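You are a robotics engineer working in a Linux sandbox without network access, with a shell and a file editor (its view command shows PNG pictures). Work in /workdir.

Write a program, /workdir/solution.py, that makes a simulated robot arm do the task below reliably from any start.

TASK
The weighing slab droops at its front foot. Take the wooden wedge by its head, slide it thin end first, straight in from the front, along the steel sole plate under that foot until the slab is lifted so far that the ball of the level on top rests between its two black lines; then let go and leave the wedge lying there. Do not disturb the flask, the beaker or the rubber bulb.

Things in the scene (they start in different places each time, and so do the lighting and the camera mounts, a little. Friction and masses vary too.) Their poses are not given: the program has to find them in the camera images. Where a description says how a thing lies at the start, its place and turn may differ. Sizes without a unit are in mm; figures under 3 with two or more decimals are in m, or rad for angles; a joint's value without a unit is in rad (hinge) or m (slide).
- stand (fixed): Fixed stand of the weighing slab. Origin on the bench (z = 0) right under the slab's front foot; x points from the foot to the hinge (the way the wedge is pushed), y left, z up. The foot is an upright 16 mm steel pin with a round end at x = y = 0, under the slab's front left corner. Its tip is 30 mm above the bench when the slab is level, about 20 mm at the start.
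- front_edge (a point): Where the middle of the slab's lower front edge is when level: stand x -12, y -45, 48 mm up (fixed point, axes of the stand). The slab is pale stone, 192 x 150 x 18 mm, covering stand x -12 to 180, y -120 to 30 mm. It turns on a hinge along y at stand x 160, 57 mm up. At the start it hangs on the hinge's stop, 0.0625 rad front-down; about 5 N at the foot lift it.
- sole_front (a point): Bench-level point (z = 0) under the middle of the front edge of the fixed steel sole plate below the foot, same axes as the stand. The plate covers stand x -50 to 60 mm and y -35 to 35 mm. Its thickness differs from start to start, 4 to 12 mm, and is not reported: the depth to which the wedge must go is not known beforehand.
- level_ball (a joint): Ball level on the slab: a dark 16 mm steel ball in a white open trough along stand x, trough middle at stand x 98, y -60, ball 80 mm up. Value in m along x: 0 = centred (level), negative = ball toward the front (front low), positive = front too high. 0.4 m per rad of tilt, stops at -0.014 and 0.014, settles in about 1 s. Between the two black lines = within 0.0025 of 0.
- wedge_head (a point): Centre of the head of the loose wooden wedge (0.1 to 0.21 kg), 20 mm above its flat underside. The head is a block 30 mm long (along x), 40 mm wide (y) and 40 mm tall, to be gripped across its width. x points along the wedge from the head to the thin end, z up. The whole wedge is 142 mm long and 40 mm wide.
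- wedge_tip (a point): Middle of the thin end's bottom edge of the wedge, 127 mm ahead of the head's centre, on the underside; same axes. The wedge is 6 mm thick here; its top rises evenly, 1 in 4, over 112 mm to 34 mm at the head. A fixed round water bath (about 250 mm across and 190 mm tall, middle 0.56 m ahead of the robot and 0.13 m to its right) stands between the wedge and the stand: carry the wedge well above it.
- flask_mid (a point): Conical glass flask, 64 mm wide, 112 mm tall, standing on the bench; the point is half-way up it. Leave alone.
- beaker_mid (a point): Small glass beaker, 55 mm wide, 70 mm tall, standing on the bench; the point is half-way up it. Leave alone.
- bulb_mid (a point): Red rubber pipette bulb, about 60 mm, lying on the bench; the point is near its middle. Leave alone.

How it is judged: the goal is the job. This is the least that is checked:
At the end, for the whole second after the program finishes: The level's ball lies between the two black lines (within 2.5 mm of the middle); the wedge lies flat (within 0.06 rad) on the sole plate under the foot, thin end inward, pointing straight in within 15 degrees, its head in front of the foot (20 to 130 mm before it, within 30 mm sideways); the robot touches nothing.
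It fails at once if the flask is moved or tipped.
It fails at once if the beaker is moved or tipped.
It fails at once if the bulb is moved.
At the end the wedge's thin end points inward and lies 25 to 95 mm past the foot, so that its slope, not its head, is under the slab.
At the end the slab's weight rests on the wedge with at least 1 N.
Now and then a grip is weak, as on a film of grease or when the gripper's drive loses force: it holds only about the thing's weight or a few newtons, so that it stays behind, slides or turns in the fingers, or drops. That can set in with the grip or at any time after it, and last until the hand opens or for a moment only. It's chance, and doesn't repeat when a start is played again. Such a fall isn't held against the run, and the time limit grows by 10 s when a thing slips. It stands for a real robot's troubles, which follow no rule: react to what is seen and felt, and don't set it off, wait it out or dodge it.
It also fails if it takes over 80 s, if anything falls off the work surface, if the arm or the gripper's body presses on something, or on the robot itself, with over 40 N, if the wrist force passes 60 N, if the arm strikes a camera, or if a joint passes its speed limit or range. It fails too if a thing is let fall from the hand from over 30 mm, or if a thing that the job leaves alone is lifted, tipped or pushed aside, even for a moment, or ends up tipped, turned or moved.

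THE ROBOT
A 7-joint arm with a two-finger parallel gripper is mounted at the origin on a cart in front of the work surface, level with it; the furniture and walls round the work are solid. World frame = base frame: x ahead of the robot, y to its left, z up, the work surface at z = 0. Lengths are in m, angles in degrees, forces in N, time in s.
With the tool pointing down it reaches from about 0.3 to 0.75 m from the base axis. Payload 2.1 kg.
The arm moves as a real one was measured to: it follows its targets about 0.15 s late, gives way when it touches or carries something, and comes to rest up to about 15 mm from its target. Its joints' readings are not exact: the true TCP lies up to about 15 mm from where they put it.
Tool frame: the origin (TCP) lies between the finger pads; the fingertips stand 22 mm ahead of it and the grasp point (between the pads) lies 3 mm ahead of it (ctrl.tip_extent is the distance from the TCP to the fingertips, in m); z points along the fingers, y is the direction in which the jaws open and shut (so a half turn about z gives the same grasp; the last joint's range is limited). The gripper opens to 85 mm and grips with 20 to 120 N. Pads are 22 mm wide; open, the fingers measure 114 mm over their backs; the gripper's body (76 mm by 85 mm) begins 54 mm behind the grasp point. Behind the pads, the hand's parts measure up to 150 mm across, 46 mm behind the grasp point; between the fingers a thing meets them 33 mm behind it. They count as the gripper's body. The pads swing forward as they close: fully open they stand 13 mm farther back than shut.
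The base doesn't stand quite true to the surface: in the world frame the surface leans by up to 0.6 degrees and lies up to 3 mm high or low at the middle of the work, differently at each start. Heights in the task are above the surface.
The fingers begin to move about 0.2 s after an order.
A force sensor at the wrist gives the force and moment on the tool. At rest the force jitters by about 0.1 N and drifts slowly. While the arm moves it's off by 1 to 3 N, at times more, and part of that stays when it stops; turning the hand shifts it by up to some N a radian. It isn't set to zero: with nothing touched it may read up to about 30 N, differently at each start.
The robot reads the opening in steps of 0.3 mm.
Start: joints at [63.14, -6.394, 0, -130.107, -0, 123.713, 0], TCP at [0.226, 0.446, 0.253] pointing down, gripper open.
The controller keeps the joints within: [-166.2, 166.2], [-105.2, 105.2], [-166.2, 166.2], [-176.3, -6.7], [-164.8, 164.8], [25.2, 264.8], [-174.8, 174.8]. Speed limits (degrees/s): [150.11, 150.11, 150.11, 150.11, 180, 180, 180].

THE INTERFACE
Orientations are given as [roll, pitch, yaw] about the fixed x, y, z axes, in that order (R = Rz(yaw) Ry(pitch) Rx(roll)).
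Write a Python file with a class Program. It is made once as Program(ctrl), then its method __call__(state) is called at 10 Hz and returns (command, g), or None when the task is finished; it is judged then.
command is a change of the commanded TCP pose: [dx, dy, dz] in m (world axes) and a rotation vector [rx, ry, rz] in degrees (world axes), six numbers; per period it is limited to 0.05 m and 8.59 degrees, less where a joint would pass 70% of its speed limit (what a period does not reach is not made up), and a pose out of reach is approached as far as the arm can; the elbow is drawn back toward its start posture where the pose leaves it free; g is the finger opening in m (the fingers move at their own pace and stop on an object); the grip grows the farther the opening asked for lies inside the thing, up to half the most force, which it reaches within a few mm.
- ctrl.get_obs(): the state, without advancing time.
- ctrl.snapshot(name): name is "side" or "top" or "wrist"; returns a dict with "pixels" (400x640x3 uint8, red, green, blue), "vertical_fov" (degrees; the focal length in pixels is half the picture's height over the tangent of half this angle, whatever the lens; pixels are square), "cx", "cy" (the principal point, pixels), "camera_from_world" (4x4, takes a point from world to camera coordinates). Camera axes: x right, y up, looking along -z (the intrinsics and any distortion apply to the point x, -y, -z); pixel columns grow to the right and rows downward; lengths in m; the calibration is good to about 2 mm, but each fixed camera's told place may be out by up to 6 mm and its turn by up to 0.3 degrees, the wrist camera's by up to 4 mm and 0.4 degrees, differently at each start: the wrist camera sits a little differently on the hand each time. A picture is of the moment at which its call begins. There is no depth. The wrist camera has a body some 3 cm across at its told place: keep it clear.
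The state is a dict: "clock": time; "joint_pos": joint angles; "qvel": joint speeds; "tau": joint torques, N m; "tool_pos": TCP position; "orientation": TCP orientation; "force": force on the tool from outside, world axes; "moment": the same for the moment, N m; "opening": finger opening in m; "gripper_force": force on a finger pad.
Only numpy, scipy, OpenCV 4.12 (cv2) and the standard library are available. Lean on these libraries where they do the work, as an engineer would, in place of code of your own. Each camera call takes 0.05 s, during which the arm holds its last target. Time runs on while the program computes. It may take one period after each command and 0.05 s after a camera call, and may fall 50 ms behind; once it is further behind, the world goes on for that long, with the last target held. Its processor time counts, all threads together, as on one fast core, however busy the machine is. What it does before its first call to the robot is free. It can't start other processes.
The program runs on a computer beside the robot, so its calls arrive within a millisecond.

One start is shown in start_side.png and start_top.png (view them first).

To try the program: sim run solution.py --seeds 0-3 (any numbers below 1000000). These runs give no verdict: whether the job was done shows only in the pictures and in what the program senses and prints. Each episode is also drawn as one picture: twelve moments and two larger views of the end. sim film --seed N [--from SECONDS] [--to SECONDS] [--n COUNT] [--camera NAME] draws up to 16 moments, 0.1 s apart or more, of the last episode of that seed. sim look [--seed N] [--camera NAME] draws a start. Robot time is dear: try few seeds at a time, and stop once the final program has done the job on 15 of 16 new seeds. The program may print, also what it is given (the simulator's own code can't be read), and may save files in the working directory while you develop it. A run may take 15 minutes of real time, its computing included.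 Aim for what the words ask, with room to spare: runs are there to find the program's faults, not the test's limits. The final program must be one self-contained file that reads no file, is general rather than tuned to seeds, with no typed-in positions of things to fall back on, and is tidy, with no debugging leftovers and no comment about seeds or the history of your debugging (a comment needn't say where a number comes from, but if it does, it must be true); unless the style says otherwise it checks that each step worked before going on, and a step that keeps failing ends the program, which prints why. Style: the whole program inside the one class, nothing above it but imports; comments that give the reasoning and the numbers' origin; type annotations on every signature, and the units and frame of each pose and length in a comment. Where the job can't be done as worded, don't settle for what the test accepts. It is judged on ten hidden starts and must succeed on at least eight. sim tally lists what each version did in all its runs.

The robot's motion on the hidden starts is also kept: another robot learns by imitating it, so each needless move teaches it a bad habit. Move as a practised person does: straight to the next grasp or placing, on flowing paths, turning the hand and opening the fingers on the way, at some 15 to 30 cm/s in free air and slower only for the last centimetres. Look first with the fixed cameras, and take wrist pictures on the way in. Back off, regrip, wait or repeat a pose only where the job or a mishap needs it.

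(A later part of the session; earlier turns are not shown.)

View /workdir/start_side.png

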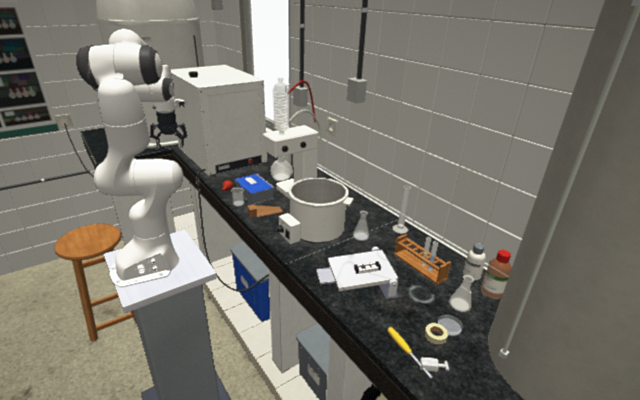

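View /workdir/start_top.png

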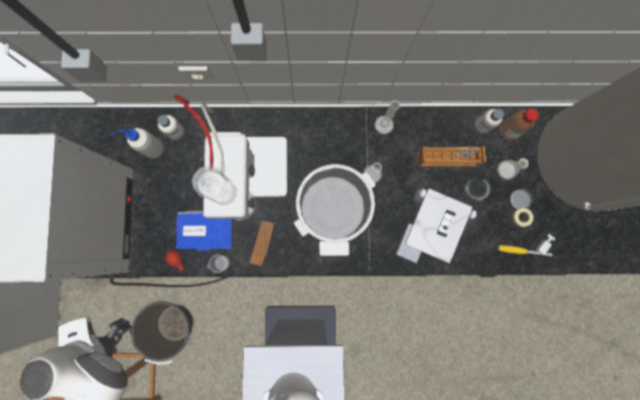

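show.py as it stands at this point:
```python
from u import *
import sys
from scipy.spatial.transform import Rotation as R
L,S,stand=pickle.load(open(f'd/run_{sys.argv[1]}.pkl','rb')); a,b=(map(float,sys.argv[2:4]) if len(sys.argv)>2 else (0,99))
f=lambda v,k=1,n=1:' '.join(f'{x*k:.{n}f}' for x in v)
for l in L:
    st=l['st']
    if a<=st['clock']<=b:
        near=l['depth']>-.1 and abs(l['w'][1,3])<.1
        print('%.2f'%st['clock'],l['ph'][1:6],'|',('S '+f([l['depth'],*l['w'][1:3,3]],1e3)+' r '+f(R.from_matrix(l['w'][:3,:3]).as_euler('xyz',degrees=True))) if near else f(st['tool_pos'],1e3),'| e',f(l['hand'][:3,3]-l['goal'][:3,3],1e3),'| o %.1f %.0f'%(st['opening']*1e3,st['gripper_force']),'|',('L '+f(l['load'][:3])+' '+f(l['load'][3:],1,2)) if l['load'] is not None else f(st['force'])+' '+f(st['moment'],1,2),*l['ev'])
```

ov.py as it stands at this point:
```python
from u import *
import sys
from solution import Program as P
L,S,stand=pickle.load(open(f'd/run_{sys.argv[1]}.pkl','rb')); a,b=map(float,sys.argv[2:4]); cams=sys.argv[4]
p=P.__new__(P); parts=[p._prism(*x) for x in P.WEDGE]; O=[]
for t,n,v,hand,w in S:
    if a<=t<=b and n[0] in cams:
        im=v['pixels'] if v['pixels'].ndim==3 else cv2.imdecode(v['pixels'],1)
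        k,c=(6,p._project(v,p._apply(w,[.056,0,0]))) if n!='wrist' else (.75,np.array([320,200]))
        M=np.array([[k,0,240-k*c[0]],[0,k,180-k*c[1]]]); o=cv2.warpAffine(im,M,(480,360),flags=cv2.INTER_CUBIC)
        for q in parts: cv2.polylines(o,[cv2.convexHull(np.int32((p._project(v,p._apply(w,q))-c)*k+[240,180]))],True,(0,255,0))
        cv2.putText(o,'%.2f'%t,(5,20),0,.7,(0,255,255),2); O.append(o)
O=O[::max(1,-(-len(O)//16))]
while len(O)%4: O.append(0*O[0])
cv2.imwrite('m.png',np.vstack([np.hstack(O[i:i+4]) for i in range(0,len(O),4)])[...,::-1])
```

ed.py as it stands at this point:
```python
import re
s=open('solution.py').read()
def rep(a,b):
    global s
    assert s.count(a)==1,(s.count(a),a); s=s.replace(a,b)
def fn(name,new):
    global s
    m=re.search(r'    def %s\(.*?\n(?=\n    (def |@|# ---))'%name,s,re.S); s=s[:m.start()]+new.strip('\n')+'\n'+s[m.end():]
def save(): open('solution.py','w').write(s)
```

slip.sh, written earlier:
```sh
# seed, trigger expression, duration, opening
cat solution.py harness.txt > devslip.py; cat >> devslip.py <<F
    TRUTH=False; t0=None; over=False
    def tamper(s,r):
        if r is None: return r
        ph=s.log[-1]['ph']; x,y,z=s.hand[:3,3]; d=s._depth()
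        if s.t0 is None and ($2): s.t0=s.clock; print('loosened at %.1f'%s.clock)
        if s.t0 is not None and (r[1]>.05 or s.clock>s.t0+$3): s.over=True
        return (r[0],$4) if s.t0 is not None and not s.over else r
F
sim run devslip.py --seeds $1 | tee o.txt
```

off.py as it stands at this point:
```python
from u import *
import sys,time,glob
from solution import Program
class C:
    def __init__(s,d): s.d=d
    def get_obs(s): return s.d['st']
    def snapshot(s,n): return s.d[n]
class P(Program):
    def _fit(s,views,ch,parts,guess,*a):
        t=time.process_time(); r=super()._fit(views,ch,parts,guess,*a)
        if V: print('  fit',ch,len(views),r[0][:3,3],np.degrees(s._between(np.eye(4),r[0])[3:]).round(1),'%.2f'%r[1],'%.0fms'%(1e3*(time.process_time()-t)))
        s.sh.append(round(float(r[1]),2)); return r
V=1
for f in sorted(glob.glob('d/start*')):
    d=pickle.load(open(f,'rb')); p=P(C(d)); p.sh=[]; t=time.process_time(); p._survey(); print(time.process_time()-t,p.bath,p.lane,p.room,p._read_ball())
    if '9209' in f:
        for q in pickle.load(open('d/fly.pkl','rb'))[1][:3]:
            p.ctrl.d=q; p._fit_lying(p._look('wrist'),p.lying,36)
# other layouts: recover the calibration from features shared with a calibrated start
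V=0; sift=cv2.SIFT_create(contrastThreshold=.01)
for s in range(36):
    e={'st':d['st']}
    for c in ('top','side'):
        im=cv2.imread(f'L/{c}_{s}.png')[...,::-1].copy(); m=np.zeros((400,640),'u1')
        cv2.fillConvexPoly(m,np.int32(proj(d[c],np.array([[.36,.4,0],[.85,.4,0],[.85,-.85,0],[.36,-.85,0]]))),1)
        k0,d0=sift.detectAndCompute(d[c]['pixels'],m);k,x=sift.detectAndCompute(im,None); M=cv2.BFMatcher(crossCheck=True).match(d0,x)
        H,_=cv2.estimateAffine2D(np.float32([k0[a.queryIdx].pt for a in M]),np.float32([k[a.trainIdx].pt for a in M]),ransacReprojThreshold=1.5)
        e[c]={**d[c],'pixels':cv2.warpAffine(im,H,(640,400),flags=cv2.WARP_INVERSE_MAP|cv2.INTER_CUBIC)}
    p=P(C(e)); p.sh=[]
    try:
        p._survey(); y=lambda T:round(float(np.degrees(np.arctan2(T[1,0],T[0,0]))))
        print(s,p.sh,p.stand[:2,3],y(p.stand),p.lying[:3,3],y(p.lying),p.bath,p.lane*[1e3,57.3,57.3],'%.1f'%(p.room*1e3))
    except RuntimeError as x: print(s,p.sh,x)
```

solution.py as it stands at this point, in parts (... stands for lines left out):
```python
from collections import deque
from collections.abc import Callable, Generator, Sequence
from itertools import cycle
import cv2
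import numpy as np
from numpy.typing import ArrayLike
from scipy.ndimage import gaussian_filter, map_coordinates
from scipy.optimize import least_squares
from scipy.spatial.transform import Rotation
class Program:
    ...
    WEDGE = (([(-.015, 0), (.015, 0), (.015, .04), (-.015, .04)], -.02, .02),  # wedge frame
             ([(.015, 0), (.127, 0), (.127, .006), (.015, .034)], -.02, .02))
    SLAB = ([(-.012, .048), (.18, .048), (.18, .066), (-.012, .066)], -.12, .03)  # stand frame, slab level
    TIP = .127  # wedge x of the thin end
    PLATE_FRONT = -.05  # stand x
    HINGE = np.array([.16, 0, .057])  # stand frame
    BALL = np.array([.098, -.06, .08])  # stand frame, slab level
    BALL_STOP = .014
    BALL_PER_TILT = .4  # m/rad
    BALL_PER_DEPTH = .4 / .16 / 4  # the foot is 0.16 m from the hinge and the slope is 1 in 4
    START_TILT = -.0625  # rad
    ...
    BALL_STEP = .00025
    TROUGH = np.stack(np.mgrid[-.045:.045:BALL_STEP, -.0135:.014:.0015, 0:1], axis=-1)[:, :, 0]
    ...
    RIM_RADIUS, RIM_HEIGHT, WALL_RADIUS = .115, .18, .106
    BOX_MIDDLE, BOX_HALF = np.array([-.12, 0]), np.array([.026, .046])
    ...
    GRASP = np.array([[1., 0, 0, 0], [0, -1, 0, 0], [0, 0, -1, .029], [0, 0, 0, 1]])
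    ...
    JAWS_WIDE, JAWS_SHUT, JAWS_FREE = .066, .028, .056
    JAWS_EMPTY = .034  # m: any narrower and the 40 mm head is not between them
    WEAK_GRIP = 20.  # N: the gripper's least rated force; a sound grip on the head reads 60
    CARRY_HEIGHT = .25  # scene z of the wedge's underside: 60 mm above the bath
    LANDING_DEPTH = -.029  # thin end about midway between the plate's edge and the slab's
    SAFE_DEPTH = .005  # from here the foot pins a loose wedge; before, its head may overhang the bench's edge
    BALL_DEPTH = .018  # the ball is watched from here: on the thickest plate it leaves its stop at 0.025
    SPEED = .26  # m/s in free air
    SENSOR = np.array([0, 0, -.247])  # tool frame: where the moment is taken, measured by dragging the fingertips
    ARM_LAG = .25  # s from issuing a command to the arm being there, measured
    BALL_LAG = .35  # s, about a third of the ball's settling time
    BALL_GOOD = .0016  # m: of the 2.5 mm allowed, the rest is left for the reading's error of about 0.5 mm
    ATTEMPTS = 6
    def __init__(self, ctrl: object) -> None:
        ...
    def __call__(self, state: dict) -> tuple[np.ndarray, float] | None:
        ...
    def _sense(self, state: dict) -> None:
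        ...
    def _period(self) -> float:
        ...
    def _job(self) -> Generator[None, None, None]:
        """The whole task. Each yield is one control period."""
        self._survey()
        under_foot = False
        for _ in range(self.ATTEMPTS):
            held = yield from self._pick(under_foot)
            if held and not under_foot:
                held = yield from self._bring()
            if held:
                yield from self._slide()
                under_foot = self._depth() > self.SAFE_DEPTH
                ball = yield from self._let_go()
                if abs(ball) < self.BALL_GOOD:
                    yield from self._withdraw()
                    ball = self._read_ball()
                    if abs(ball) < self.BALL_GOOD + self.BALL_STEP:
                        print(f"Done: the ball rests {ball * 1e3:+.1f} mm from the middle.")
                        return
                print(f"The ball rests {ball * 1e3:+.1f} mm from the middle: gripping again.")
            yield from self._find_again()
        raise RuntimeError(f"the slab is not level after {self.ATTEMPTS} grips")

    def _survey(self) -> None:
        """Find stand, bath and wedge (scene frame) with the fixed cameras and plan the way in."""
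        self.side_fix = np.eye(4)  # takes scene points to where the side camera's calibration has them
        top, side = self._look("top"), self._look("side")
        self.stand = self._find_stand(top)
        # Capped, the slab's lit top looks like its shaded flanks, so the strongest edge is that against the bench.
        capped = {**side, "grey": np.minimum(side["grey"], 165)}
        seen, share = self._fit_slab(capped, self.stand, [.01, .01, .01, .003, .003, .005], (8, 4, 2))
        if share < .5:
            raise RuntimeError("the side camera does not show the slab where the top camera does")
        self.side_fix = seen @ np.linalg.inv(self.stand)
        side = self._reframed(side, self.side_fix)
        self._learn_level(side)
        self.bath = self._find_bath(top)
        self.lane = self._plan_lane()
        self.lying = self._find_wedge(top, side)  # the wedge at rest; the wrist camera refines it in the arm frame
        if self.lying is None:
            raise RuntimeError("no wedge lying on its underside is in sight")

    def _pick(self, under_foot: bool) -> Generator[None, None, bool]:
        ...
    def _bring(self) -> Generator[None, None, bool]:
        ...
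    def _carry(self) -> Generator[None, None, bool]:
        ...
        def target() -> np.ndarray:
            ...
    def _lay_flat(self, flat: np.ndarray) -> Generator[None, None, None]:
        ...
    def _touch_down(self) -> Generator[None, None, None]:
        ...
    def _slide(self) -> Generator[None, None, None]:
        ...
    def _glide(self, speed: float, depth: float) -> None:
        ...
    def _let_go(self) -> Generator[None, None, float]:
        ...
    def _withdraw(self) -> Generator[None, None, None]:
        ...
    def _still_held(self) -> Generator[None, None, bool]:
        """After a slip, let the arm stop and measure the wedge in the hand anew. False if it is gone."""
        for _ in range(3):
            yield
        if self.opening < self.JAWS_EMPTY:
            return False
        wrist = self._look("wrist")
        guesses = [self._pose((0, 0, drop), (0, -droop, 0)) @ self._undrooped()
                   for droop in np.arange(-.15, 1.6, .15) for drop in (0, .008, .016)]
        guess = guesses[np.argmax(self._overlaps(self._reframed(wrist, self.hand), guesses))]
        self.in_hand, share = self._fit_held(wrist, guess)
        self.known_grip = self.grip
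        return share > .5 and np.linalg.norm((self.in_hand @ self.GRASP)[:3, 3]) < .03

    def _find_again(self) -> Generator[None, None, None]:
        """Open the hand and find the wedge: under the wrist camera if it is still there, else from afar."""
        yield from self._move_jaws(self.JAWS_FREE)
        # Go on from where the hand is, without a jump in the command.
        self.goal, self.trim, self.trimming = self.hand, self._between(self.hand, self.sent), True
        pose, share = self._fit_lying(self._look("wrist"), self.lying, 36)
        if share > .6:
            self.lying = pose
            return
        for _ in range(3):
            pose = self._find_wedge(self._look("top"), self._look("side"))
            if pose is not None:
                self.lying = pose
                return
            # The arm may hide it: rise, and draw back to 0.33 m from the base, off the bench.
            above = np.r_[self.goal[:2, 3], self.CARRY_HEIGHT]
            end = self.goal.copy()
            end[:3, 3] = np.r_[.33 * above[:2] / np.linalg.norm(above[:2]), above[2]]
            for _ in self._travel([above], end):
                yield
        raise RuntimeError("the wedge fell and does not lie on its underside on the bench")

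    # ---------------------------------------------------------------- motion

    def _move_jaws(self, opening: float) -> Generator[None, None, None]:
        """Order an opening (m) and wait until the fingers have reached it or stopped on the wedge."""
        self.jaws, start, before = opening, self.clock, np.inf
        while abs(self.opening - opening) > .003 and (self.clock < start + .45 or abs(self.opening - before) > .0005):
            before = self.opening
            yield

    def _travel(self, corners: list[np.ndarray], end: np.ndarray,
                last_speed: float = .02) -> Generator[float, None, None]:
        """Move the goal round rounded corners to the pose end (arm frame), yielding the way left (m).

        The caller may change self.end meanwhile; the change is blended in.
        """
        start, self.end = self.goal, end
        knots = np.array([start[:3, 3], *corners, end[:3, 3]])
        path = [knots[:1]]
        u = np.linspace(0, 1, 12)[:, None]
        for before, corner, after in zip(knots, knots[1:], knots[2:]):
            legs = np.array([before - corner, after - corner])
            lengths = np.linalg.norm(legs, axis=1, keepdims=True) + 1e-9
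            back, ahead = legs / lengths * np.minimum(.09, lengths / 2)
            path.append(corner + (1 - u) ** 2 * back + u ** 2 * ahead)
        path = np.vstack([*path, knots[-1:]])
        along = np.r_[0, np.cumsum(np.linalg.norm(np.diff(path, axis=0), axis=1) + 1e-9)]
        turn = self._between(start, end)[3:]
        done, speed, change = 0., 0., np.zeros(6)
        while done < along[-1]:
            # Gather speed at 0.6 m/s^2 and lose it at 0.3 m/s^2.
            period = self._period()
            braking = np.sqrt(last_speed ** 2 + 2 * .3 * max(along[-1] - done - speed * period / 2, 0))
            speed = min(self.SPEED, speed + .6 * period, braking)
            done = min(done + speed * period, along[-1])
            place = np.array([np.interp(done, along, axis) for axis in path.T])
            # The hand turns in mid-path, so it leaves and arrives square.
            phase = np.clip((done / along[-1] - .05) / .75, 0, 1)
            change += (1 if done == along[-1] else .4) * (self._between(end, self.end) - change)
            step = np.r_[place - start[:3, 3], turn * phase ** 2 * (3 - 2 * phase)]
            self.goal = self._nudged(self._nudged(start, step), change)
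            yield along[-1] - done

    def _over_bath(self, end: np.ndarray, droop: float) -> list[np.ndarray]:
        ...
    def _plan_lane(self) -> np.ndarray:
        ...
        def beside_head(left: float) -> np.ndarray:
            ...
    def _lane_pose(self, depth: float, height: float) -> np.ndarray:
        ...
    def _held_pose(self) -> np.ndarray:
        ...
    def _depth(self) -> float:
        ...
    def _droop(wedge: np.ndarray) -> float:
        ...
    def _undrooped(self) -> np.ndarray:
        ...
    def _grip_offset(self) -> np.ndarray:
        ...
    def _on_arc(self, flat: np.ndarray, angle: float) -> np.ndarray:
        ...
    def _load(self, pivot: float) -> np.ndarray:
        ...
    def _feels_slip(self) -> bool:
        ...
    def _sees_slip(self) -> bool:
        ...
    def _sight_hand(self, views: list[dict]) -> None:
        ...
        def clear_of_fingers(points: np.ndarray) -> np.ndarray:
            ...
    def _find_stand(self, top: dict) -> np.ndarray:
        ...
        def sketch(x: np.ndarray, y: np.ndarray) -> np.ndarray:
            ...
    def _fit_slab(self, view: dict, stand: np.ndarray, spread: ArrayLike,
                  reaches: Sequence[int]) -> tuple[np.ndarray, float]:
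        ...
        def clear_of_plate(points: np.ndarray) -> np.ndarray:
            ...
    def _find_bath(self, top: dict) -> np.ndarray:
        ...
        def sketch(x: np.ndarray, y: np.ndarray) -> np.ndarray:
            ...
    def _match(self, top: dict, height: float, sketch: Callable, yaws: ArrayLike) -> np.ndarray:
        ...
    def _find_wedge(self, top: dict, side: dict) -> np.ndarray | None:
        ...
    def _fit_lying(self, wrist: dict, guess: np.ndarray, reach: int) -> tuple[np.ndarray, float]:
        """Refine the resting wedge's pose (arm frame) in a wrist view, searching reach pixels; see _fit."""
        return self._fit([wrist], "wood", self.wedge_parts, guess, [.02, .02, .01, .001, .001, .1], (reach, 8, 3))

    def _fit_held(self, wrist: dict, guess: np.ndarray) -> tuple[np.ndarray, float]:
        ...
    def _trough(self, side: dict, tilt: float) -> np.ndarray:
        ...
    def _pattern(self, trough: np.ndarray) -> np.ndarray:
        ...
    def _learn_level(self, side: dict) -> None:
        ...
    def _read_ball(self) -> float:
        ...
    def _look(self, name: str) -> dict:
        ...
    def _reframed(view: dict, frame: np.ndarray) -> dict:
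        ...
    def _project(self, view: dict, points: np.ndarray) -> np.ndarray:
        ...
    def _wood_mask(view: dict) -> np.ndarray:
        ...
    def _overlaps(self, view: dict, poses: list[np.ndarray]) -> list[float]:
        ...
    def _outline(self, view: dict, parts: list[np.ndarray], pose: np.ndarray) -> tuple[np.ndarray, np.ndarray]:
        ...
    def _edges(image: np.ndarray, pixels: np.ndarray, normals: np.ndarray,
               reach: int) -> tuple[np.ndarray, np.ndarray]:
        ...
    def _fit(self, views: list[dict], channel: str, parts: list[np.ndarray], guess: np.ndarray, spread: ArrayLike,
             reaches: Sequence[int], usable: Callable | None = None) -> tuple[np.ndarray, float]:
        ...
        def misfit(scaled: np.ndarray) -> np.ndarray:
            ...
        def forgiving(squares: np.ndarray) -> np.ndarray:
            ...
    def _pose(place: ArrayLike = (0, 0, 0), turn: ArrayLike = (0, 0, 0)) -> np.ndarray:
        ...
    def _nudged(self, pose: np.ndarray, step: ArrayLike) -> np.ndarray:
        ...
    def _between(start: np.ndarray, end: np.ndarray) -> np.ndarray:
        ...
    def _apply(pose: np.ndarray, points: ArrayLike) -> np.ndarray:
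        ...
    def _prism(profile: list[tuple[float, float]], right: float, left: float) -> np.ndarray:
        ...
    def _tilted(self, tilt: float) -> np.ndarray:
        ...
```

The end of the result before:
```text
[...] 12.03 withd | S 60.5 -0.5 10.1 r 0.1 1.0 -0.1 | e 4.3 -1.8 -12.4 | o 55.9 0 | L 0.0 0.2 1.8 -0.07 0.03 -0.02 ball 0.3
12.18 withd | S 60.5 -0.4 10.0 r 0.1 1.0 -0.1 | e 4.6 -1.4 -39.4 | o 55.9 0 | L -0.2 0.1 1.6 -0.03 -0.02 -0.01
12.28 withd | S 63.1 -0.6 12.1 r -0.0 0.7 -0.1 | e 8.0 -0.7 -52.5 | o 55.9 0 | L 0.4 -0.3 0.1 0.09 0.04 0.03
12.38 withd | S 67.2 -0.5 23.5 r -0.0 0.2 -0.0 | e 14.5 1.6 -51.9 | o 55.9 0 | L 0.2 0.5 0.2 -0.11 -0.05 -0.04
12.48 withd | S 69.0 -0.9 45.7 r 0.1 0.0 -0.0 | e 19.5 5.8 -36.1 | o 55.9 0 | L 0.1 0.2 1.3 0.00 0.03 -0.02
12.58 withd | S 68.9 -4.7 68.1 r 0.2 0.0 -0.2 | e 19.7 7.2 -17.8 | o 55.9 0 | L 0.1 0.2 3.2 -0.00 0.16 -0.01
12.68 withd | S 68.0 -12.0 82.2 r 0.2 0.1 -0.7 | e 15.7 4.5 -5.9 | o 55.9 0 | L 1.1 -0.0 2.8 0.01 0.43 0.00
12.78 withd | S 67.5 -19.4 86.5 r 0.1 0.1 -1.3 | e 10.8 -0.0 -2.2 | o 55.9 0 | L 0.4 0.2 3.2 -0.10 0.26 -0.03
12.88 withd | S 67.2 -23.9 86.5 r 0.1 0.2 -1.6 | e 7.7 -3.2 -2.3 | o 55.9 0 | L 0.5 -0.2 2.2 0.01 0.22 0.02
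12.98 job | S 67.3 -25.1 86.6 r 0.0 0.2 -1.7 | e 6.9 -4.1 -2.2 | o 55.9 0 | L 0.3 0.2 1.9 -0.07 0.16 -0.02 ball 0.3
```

```bash
cd /workdir; sed -i 's/(18, 4))/(18, 6))/; s/(reach, 8, 3))/(reach, 8, 4))/' solution.py; bash slip.sh 10 "ph=='_carry' and z>.03" 99 .0416; python show.py $(awk '/log /{print $2}' o.txt) 3.8 11 | cut -c1-170
```

```text
seed 10: ran (14.4 s, 0.05 s of it while the program computed)
  peaks (forces smoothed over 0.04 s; joint_speed as a share of its limit): {'wrist_N': 38.7, 'joint_speed': 0.41}
  printed:
    loosened at 4.0
    The wedge slipped in the fingers.
    The jaws have no firm hold of the head.
    Giving up: the wedge goes no farther and the slab is not level
    log 392281
seed 10 drawn, picture: /workdir/pics/film_20_10.png
1 run
3.85 carry | 426.4 27.0 29.6 | e 3.2 -0.7 -65.4 | o 40.0 59 | 1.5 8.0 2.0 -0.31 0.31 -0.13 fit1 [-0.4  2.8 27.8] [-1.1 -0. ] 0.92
4.00 carry | 430.7 27.9 42.0 | e 7.3 -0.9 -91.9 | o 40.0 59 | 2.2 9.3 1.0 -0.30 0.23 -0.11 fit1 [-0.4  2.8 27.8] [-1.1 -0. ] 0.93
4.15 carry | 432.5 29.9 74.9 | e 8.9 -0.0 -98.1 | o 40.0 59 | 2.2 9.7 2.1 -0.30 0.20 -0.11 fit1 [-0.4  2.8 27.7] [-1.1 -0. ] 0.93
4.30 still | 429.5 31.9 120.8 | e 6.1 2.6 -91.1 | o 41.7 0 | 0.9 9.9 6.2 -0.28 0.16 -0.11
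4.40 still | 426.3 32.4 152.5 | e 2.8 3.1 -59.3 | o 41.7 0 | 1.0 8.8 4.0 -0.31 0.20 -0.13
4.50 still | 424.6 33.1 189.8 | e 1.2 3.8 -22.0 | o 41.7 0 | 0.2 8.0 5.3 -0.28 0.17 -0.14
4.60 move_ | 423.7 33.0 220.8 | e 0.3 3.8 8.9 | o 41.7 0 | 3.0 7.4 8.6 -0.25 0.16 -0.15 fit1 [-27.8  -4.4  16.9] [-86.4  -0. ] 0.09
4.75 move_ | 421.7 31.1 227.2 | e -1.7 1.8 15.4 | o 41.7 0 | 1.9 8.7 5.8 -0.31 0.17 -0.17
4.85 move_ | 420.5 30.2 220.2 | e -3.0 1.0 8.3 | o 41.7 0 | 2.3 8.8 5.3 -0.30 0.21 -0.16
4.95 pick | 421.6 30.0 214.6 | e 0.1 -0.6 6.0 | o 54.6 0 | 2.3 9.2 4.5 -0.30 0.17 -0.15 fit1 [419.9  48.4   2.7] [-0.1 -4.3] 1.00
5.10 pick | 424.8 30.0 211.2 | e 3.5 -2.8 24.9 | o 55.9 0 | 2.1 8.8 4.8 -0.27 0.13 -0.16
5.20 pick | 424.8 29.9 208.9 | e 3.6 -5.1 43.6 | o 55.9 0 | 1.4 9.1 5.5 -0.28 0.14 -0.16
5.30 pick | 422.9 30.1 200.6 | e 2.0 -7.4 61.1 | o 65.8 0 | 2.7 7.7 7.3 -0.30 0.15 -0.15
5.40 pick | 421.0 31.5 181.5 | e 0.3 -8.4 65.9 | o 66.1 0 | 3.4 8.5 5.4 -0.29 0.13 -0.16
5.50 pick | 419.1 33.6 155.7 | e -1.4 -8.5 61.0 | o 66.1 0 | 3.0 9.3 4.7 -0.26 0.13 -0.17
5.60 pick | 418.0 35.8 128.7 | e -2.3 -8.0 51.7 | o 66.1 0 | 1.6 9.7 4.8 -0.24 0.15 -0.17
5.70 pick | 418.2 37.8 104.4 | e -2.0 -7.5 42.3 | o 66.1 0 | 2.2 9.1 4.5 -0.23 0.13 -0.18
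5.80 pick | 419.0 39.5 83.9 | e -1.1 -7.1 33.8 | o 66.1 0 | 1.9 8.7 3.7 -0.23 0.10 -0.16
5.90 pick | 419.3 41.0 67.1 | e -0.7 -6.4 25.8 | o 66.1 0 | 1.8 9.6 4.5 -0.22 0.11 -0.17
6.00 pick | 421.1 45.3 61.2 | e 1.1 -2.8 25.8 | o 66.1 7 | -2.0 10.5 19.8 0.33 1.29 -0.06
6.10 pick | 422.0 48.9 60.3 | e 2.0 0.6 27.9 | o 66.1 11 | -5.3 11.7 28.1 1.38 2.01 0.01
6.20 pick | 423.4 52.9 58.5 | e 3.5 4.5 26.9 | o 66.1 9 | -2.0 13.6 23.3 1.76 1.05 -0.06
6.30 move_ | 423.0 52.9 50.2 | e 3.1 4.5 18.5 | o 66.1 1 | 2.0 9.9 6.7 0.11 0.15 -0.17
6.40 move_ | 419.5 47.4 35.2 | e -0.4 -1.0 3.5 | o 66.1 0 | 1.9 8.8 3.9 -0.18 0.19 -0.17
6.50 move_ | 417.8 44.0 24.4 | e -2.1 -4.4 -7.3 | o 66.1 0 | 1.5 9.1 4.7 -0.03 0.18 -0.18
6.60 move_ | 419.4 48.5 25.1 | e -0.5 0.1 -6.6 | o 52.9 0 | 1.7 10.2 6.3 -0.10 0.11 -0.20
6.70 move_ | 421.0 49.0 26.7 | e 1.1 0.6 -4.9 | o 45.8 61 | 2.4 9.0 3.1 -0.17 0.21 -0.19
6.80 move_ | 421.1 47.1 26.6 | e 1.2 -1.4 -5.1 | o 45.8 62 | 2.2 9.3 5.6 -0.03 0.21 -0.16 fit1 [ 0.6  2.8 17.7] [ 2.7 -0. ] 0.25
6.95 move_ | 421.2 46.2 26.5 | e 1.3 -2.2 -5.1 | o 45.8 62 | 1.6 9.2 6.6 -0.25 0.31 -0.19
7.05 move_ | 421.2 46.2 26.5 | e 1.3 -2.2 -5.1 | o 45.8 62 | 1.3 8.8 7.6 -0.39 0.44 -0.21
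7.15 pick | 421.5 46.4 26.6 | e -5.3 1.7 -2.3 | o 55.9 0 | 2.4 8.8 4.4 -0.24 0.14 -0.18 fit1 [428.   44.2   0.5] [-0.1 16.4] 0.96
7.30 pick | 421.7 47.2 26.7 | e -6.2 2.9 -2.8 | o 55.9 0 | 1.9 8.4 4.8 -0.26 0.15 -0.18
7.40 move_ | 422.3 47.9 26.9 | e -5.7 3.6 -2.5 | o 55.9 0 | 1.7 9.7 5.1 -0.24 0.16 -0.16
7.50 move_ | 423.6 47.3 27.8 | e -4.4 3.1 -1.6 | o 65.8 0 | 1.6 9.6 5.4 -0.26 0.16 -0.13
7.60 move_ | 426.2 45.4 29.8 | e -1.8 1.2 0.3 | o 66.1 0 | 2.0 9.0 5.5 -0.29 0.12 -0.11
7.70 move_ | 428.6 43.5 31.6 | e 0.7 -0.8 2.1 | o 52.9 0 | 2.2 8.1 5.3 -0.34 0.11 -0.08
7.80 move_ | 429.6 43.6 32.5 | e 1.7 -0.6 3.0 | o 39.3 61 | 1.6 9.4 3.4 -0.16 0.41 0.00
7.90 carry | 430.0 44.6 33.2 | e 2.0 0.7 -2.3 | o 39.3 60 | 1.4 8.6 2.4 -0.32 0.21 -0.08 fit1 [-0.1  2.3 32.7] [-1.2 -0. ] 0.91 fit1 [-0.1  2.3 32.7] [-1.3 -0. ] 0.91
8.10 carry | 429.9 45.2 33.2 | e 2.0 1.2 -24.8 | o 39.3 60 | 1.7 8.8 2.9 -0.33 0.20 -0.08 fit1 [-0.1  2.3 32.7] [-1.2 -0. ] 0.91
8.25 carry | 430.0 45.2 33.3 | e 2.7 4.0 -60.6 | o 39.3 60 | 1.1 8.7 2.2 -0.35 0.29 -0.06 fit1 [-0.1  2.3 32.7] [-1.2 -0. ] 0.91
8.40 carry | 432.6 45.2 43.6 | e 6.1 8.0 -89.0 | o 39.3 60 | 1.1 9.1 1.4 -0.33 0.22 -0.08 fit1 [-0.1  2.3 32.7] [-1.2 -0. ] 0.91
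8.55 carry | 434.1 44.5 75.5 | e 8.4 11.6 -95.9 | o 39.3 60 | 2.0 9.0 1.4 -0.28 0.20 -0.06 fit1 [-0.1  2.3 32.6] [-1.3 -0. ] 0.91
8.70 carry | 431.6 39.8 121.6 | e 7.0 12.6 -88.3 | o 39.3 60 | 1.1 9.0 3.9 -0.30 0.19 -0.08 fit1 [-0.1  2.3 32.6] [-1.3 -0. ] 0.91
8.85 carry | 424.9 33.9 166.3 | e 3.5 22.4 -78.9 | o 39.3 60 | 0.7 9.5 2.6 -0.31 0.23 -0.10 fit1 [-0.   2.3 32.7] [-1.2 -0. ] 0.91
9.00 carry | 420.3 28.4 206.3 | e 4.7 46.4 -62.9 | o 39.3 61 | 0.9 10.6 3.6 -0.20 0.23 -0.10 fit1 [-0.   2.3 32.7] [-1.2 -0. ] 0.91
9.15 carry | 418.4 15.5 243.3 | e 10.1 70.5 -35.2 | o 39.3 61 | 2.8 11.6 4.6 -0.13 0.22 -0.13 fit1 [-0.   2.3 32.7] [-1.2 -0. ] 0.91
9.30 carry | 414.7 -11.7 270.9 | e 14.0 81.5 -8.1 | o 39.3 61 | 2.3 9.1 3.6 -0.18 0.25 -0.16
9.45 carry | 409.3 -50.2 283.2 | e 16.2 81.2 4.3 | o 39.3 61 | 1.9 7.6 2.6 -0.29 0.31 -0.21 fit2 [ 1.6  9.9 18.6] [-1.2  0. ] 0.36
9.60 carry | 402.9 -89.5 283.9 | e 17.2 79.8 10.1 | o 39.3 61 | 2.0 8.7 3.1 -0.28 0.30 -0.24 fit1 [ 0.1  2.3 32.9] [-1.1 -0. ] 0.91
9.75 carry | 394.5 -127.2 283.2 | e 15.6 76.5 25.7 | o 39.3 61 | 2.4 7.9 3.4 -0.25 0.31 -0.26 fit2 [ 0.5 -7.2 27.2] [-1.2  0.1] 0.48
9.90 carry | 384.0 -164.4 280.4 | e 10.5 66.3 50.2 | o 39.3 61 | 3.0 8.8 3.5 -0.27 0.28 -0.27 fit2 [-9.2 -6.9 28.6] [-1.2  0. ] 0.51
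10.05 carry | S -91.4 82.0 239.6 r 0.9 0.6 7.4 | e 2.6 55.6 73.8 | o 39.3 61 | 0.4 8.0 2.2 -0.25 0.37 -0.31 fit1 [-0.   2.3 32.8] [-1.6 -0. ] 0.91
10.20 carry | S -76.1 54.8 217.7 r 0.8 1.0 3.5 | e 0.3 43.6 87.6 | o 39.3 61 | 1.8 8.0 3.7 -0.21 0.33 -0.31 fit2 [-10.7  -3.9  26.8] [-1.2  0.1] 0.54
10.35 carry | S -63.2 35.5 182.5 r 0.3 1.1 0.6 | e -1.7 33.1 86.2 | o 39.3 61 | 3.1 7.6 2.0 -0.18 0.32 -0.32 fit2 [-11.5  -3.9  26.2] [-1.2  0.1] 0.60
10.50 carry | S -53.5 19.4 142.5 r -0.7 1.2 -0.9 | e -4.4 24.0 74.0 | o 39.3 61 | 2.8 6.7 1.5 -0.17 0.29 -0.31 fit1 [-0.1  2.3 32.7] [-1.2 -0. ] 0.91
10.65 carry | S -47.2 7.9 107.3 r -0.9 1.2 -1.2 | e -5.2 16.4 59.4 | o 39.3 61 | 1.8 8.2 1.7 -0.15 0.23 -0.29 fit2 [-12.8  -2.7  25.4] [-1.2  0.2] 0.54
10.80 carry | S -42.4 -0.0 74.3 r -0.8 1.1 -1.2 | e -7.8 8.4 44.0 | o 39.3 61 | 2.1 8.5 2.8 -0.12 0.27 -0.31 fit2 [-12.6  -2.4  27.7] [-1.2  0.2] 0.54
10.95 carry | S -38.8 -5.8 51.3 r -0.8 1.0 -1.2 | e -9.7 1.8 28.4 | o 39.3 61 | 2.9 9.3 1.0 -0.12 0.28 -0.31 fit1 [-0.1  2.3 32.7] [-1.2 -0. ] 0.91
```

```bash
cd /workdir; python show.py 392281 11 15 | cut -c1-150; python ov.py 392281 4.1 11.2 wts; cp m.png m1.png; python ov.py 392281 9.2 11.3 ts
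```

View /workdir/m1.png

```text
11.10 carry | S -35.0 -7.1 35.4 r -0.7 0.9 -1.1 | e -8.6 -0.6 13.6 | o 39.3 61 | 2.1 9.0 3.0 -0.09 0.25 -0.30 fit2 [-12.1  -1.6  27.2] [-1.2  0.2] 0.5
11.25 touch | S -32.7 -4.9 24.9 r -0.7 0.9 -0.9 | e -5.5 -0.5 6.1 | o 39.3 61 | L -0.2 0.8 0.3 -0.10 -0.01 -0.08
11.35 touch | S -31.0 -4.0 21.7 r -0.6 0.8 -0.8 | e -3.7 -0.9 5.0 | o 39.3 61 | L -0.2 0.1 1.0 0.04 0.08 -0.01
11.45 touch | S -29.4 -3.0 20.1 r -0.5 0.6 -0.7 | e -1.9 -1.2 5.4 | o 39.3 61 | L 0.1 0.2 0.4 -0.00 0.08 -0.01
11.55 touch | S -28.8 -2.4 18.3 r -0.3 0.5 -0.5 | e -1.1 -1.2 5.7 | o 39.3 61 | L -0.4 0.4 0.2 -0.11 -0.06 -0.05
11.65 touch | S -28.4 -2.0 16.4 r -0.2 0.4 -0.4 | e -0.7 -1.1 5.7 | o 39.3 61 | L 0.0 -0.1 0.0 0.03 0.02 0.02
11.75 touch | S -28.2 -1.7 14.2 r -0.1 0.3 -0.3 | e -0.3 -0.9 5.6 | o 39.3 61 | L -0.2 -0.2 0.1 0.06 -0.01 0.01
11.85 slide | S -27.2 -1.3 12.6 r -0.0 0.0 -0.2 | e -1.8 0.6 1.6 | o 39.3 61 | L -0.7 -0.5 3.2 0.07 0.10 0.04 fit1 [ 0.   2.3 32.7] [-0.9 -0. ] 0.91
12.00 slide | S -25.7 -0.9 11.9 r 0.1 -0.3 -0.1 | e -7.6 6.0 0.1 | o 39.3 61 | L -0.7 -0.2 3.5 -0.02 0.15 -0.00 fit1 [ 0.   2.3 32.7] [-0.9 -0. ] 0.91
12.15 slide | S -24.0 -0.6 12.4 r 0.1 -0.4 -0.2 | e -13.2 11.1 0.2 | o 39.3 61 | L -0.1 0.1 0.1 -0.05 0.06 -0.03 fit1 [-0.1  2.3 32.7] [-1.2 -0. ] 0.9
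12.30 slide | S -15.6 -0.2 13.3 r 0.2 -0.9 -0.1 | e -13.8 12.0 0.9 | o 39.3 60 | L 0.0 -0.4 -0.5 0.09 0.01 0.04 fit1 [-0.1  2.3 32.7] [-1.2 -0. ] 0.91
12.45 slide | S -11.3 0.3 11.6 r 0.2 -0.3 -0.1 | e -16.8 15.4 -1.6 | o 39.3 61 | L -10.6 1.2 7.2 -0.03 0.05 -0.08 fit1 [ 0.2  2.3 32.8] [-0.5 -0. ] 0.
12.60 slide | S -11.7 0.4 13.5 r 0.4 0.9 -0.2 | e -23.3 21.2 -0.5 | o 39.3 61 | L -17.2 0.1 7.4 -0.16 -0.42 -0.22 fit1 [ 0.2  2.3 32.8] [-0.3 -0. ] 0.
12.75 slide | S -11.9 1.1 14.9 r 0.5 2.0 -0.3 | e -29.2 27.4 0.1 | o 39.3 61 | L -21.8 -0.1 7.8 -0.22 -0.47 -0.31 fit1 [ 0.4  2.2 32.9] [ 0.3 -0. ] 0.
12.90 slide | S -11.8 1.7 14.7 r 0.7 3.0 -0.3 | e -34.9 33.4 -0.6 | o 39.3 61 | L -25.6 -0.5 6.6 -0.33 -0.37 -0.42 fit1 [ 0.7  2.1 33. ] [ 1.4 -0. ] 0
13.05 job | S -11.8 2.0 14.8 r 0.8 4.0 -0.3 | e -34.3 33.2 -0.7 | o 39.3 61 | L -30.8 1.1 6.5 -0.00 -0.47 -0.36 fit1 [ 1.   2.1 33.1] [ 2.5 -0. ] 0.93
```

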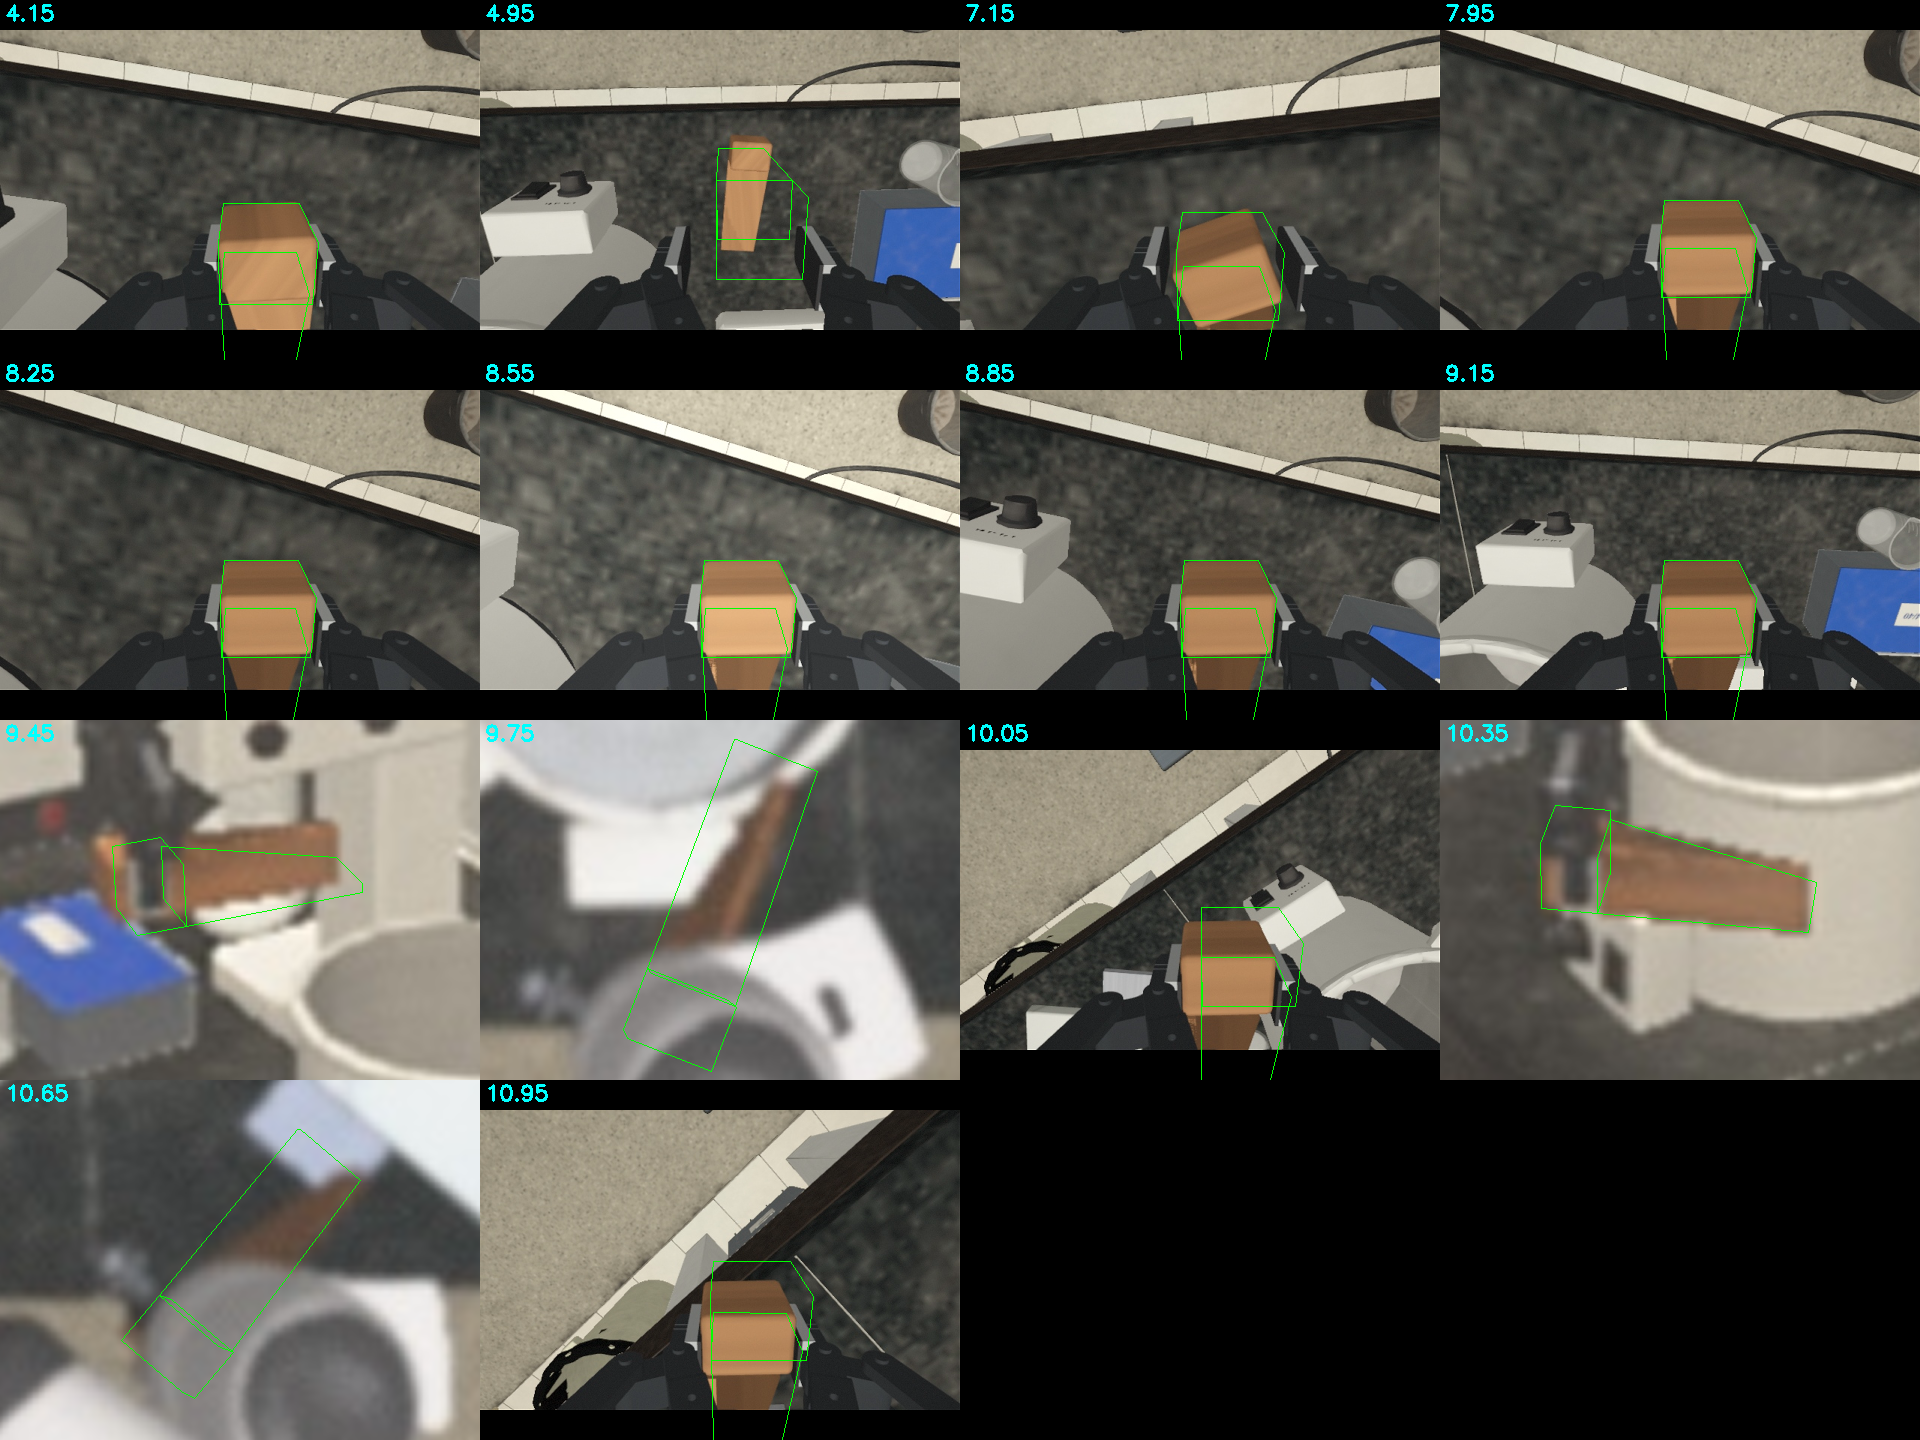

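```bash
cd /workdir; python - <<'E'
import ed
from ed import *
fn('_pick','''
    def _reach(self, offset: np.ndarray) -> Generator[None, None, bool]:
        """Bring the TCP to the pose offset (wedge frame), correcting by wrist pictures. False if it cannot."""
        planned = self.lying @ offset
        way = planned[:3, 3] - self.goal[:3, 3]
        if np.linalg.norm(way) < .006:
            return True
        # From afar, come down from 0.15 m above: that clears the beaker and shows the wedge whole.
        across = np.linalg.norm(way[:2])
        corners = [planned[:3, 3] + [0, 0, min(.15, .05 + across)]] if across > .02 else []
        if corners and self.goal[2, 3] < corners[0][2]:
            corners.insert(0, np.r_[self.goal[:2, 3], corners[0][2]])
        seen, free = np.linalg.norm(way) < .1, self.wrench[2]
        for left in self._travel(corners, planned):
            if .02 < left < .26:
                pose, share = self._fit_lying(self._look("wrist"), self.lying, 14 if seen else 36)
                if share > .6:
                    self.lying, self.end, seen = pose, pose @ offset, True
            if left < .06 and (not seen or self.wrench[2] - free > 9):
                print("A finger struck something." if seen else "The wedge is not where it was expected.")
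                yield from self._rise(.18)
                return False
            yield
        return True

    def _pick(self, under_foot: bool) -> Generator[None, None, bool]:
        """Reach for the head and grip it. True if it is held."""
        self.jaws = self.JAWS_FREE if under_foot else self.JAWS_WIDE
        if not (yield from self._reach(self.GRASP)):
            return False
        # The fingers start 0.2 s after the order, by when the arm has arrived.
        yield from self._move_jaws(self.JAWS_SHUT)
        # The jaws square the wedge to the hand in all but pitch.
        guess = np.linalg.inv(self.hand) @ self.lying
        guess[:3, :3] = self._pose(turn=(0, -self._droop(guess), 0))[:3, :3] @ self.GRASP[:3, :3]
        self.in_hand, share = self._fit_held(self._look("wrist"), guess)
        self.known_grip = self.grip
        if abs(self.opening - .04) > .004 or share < .5 or self.grip < self.WEAK_GRIP:
            print("The jaws have no firm hold of the head.")
            return False
        return True

    def _roll_upright(self) -> Generator[None, None, None]:
        """Tip a wedge that fell on its side back onto its underside, with the shut fingertips on its head."""
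        print("The wedge lies on its side: rolling it over.")
        self.jaws, side = 0., np.sign(self.lying[2, 1])
        # Over the head's upper face, 8 mm in from the underside.
        poised = self._pose((0, .012 * side, .044 + self.ctrl.tip_extent - self.GRASP[2, 3])) @ self.GRASP
        if (yield from self._reach(np.linalg.inv(self._resting(side)) @ poised)):
            # Press with some 6 N, and draw the face round the lower edge well past the tipping point of 34 degrees.
            pressed = self.goal[:3, 3] - [0, 0, .009]
            end = self._nudged(self.goal, np.r_[-.048 * self.lying[:2, 2], -.014, 0, 0, 0])
            self.trimming = False
            for _ in self._travel([pressed, pressed], end, top_speed=.04):
                yield
            yield from self._rise(.18)
''')
fn('_find_again','''
    def _find_again(self) -> Generator[None, None, None]:
        """Open the hand and find the wedge: with the wrist camera if it is below, else with the fixed ones."""
        yield from self._move_jaws(self.JAWS_FREE)
        # Go on from where the hand is, without a jump in the command.
        self.goal, self.trim, self.trimming = self.hand, self._between(self.hand, self.sent), True
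        if np.linalg.norm(self._between(self.hand, self.lying @ self.GRASP)[:3]) < .05:
            # It has not fallen, so it still lies on its underside.
            pose, share = self._fit_lying(self._look("wrist"), self.lying, 36)
            if share > .6:
                self.lying = pose
                return
        yield from self._rise(.18)
        self.jaws = self.JAWS_WIDE
        for _ in range(5):  # a fallen wedge rocks for about a second
            yield
        pose = self._find_wedge([self._look("wrist")], (20, 8, 4))
        if pose is None:
            # The arm hides the bench from the top camera: draw it back to 0.33 m from the base.
            end = self.goal.copy()
            end[:3, 3] = np.r_[.33 * end[:2, 3] / np.linalg.norm(end[:2, 3]), self.CARRY_HEIGHT]
            for _ in self._travel([], end):
                yield
            pose = self._find_wedge([self._look("top"), self._look("side")], (6, 3, 2))
        if pose is None:
            raise RuntimeError("the wedge fell and does not lie on its underside or its side on the open bench")
        self.lying = pose
''')
rep('''    def _travel(self, corners: list[np.ndarray], end: np.ndarray,
                last_speed: float = .02) ->''','''    def _rise(self, height: float) -> Generator[None, None, None]:
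        """Lift the TCP straight up to this height (m, arm frame) if it is lower."""
        if self.goal[2, 3] < height:
            for _ in self._travel([], self._nudged(self.goal, [0, 0, height - self.goal[2, 3], 0, 0, 0])):
                yield

    def _travel(self, corners: list[np.ndarray], end: np.ndarray, last_speed: float = .02,
                top_speed: float = SPEED) ->''')
rep('min(self.SPEED, speed','min(top_speed, speed')
fn('_find_wedge','''
    def _find_wedge(self, views: list[dict], reaches: Sequence[int]) -> np.ndarray | None:
        """The pose (the views' frame) of the wedge on the bench, if any. The first view must be from above."""
        masks = [self._wood_mask(view) for view in views]
        contours, _ = cv2.findContours(masks[0], cv2.RETR_EXTERNAL, cv2.CHAIN_APPROX_NONE)
        below = np.r_[np.linalg.inv(views[0]["camera"])[:2, 3], .02]
        square = np.float32(below + [[0, 0, 0], [.1, 0, 0], [.1, .1, 0], [0, .1, 0]])
        to_bench = cv2.getPerspectiveTransform(np.float32(self._project(views[0], square)), square[:, :2].copy())

        def mismatch(pose: np.ndarray) -> int:
            return sum(self._mismatch(view, mask, pose) for view, mask in zip(views, masks))

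        poses = []
        for contour in contours:
            middle, sides, angle = cv2.minAreaRect(cv2.perspectiveTransform(np.float32(contour), to_bench))
            if .11 < max(sides) < .175 and .025 < min(sides) < .065:
                yaw = np.radians(angle + 90 * (sides[1] > sides[0]))
                for end, side in product((0, np.pi), (0, -1, 1)):
                    guess = self._pose((*middle, 0), (0, 0, yaw + end)) @ self._pose((-.056, 0, 0))
                    pose, share = self._fit(views, "wood", self.wedge_parts, guess @ self._resting(side),
                                            [.01, .01, .01, .001, .001, .1], reaches)
                    if share > .55 and abs((pose @ np.linalg.inv(self._resting(side)))[2, 3]) < .03:
                        poses.append(pose)
        return min(poses, key=mismatch, default=None)

    def _resting(self, side: float) -> np.ndarray:
        """The wedge on its underside (0), right side (1) or left side (-1), in the frame it would have upright."""
        return self._pose((0, 0, .02), (side * np.pi / 2, 0, 0)) @ self._pose((0, 0, -.02))
''')
fn('_overlaps','''
    def _mismatch(self, view: dict, mask: np.ndarray, pose: np.ndarray) -> int:
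        """In how many pixels a view's wood mask differs from the wedge drawn at pose (the view's frame)."""
        drawn = np.zeros_like(mask)
        for part in self.wedge_parts:
            corners = np.int32(16 * self._project(view, self._apply(pose, part)))
            cv2.fillConvexPoly(drawn, cv2.convexHull(corners), 255, shift=4)
        return cv2.countNonZero(drawn ^ mask)
''')
rep('''        guess = guesses[np.argmax(self._overlaps(self._reframed(wrist, self.hand), guesses))]
''','''        mask = self._wood_mask(wrist)
        guess = guesses[np.argmin([self._mismatch(wrist, mask, self.hand @ pose) for pose in guesses])]
''')
rep('''        self.lying = self._find_wedge(top, side)  # the wedge at rest; the wrist camera refines it in the arm frame
''','''        self.lying = self._find_wedge([top, side], (6, 3, 2))
''')
rep('no wedge lying on its underside is in sight','the wedge is not in sight')
rep('''            held = yield from self._pick(under_foot)
''','''            if self.lying[2, 2] < .5:
                yield from self._roll_upright()
                yield from self._find_again()
                continue
            held = yield from self._pick(under_foot)
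''')
rep('push > 30','push > 20')
save()
h=open('harness.txt').read().replace("'droop %.1f %.1f'%(57.3*s.dbg,57.3*s._droop(s.in_hand))","'droop %.1f'%(57.3*s._droop(s.in_hand))"); open('harness.txt','w').write(h)
o=open('off.py').read().replace("print(s,p.sh,p.stand[:2,3],y(p.stand),p.lying[:3,3],y(p.lying),p.bath,p.lane*[1e3,57.3,57.3],'%.1f'%(p.room*1e3))","print(s,p.sh[:2],len(p.sh),p.lying[:3,3],y(p.lying),round(p.lying[2,2]),sorted(np.reshape(p.mm,(-1,2)).sum(1).tolist())[:3])").replace("V=1\n","    def _mismatch(s,*a):\n        r=super()._mismatch(*a); s.mm=getattr(s,'mm',[])+[r]; return r\nV=0\n"); open('off.py','w').write(o)
E
OMP_NUM_THREADS=1 python off.py
```

```text
Traceback (most recent call last):
  File "/workdir/off.py", line 17, in <module>
    d=pickle.load(open(f,'rb')); p=P(C(d)); p.sh=[]; t=time.process_time(); p._survey(); print(time.process_time()-t,p.bath,p.lane,p.room,p._read_ball())
                                                                            ~~~~~~~~~^^
  File "/workdir/solution.py", line 166, in _survey
    self.lying = self._find_wedge([top, side], (6, 3, 2))
                 ~~~~~~~~~~~~~~~~^^^^^^^^^^^^^^^^^^^^^^^^
  File "/workdir/solution.py", line 647, in _find_wedge
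    for end, side in product((0, np.pi), (0, -1, 1)):
                     ^^^^^^^
NameError: name 'product' is not defined
```

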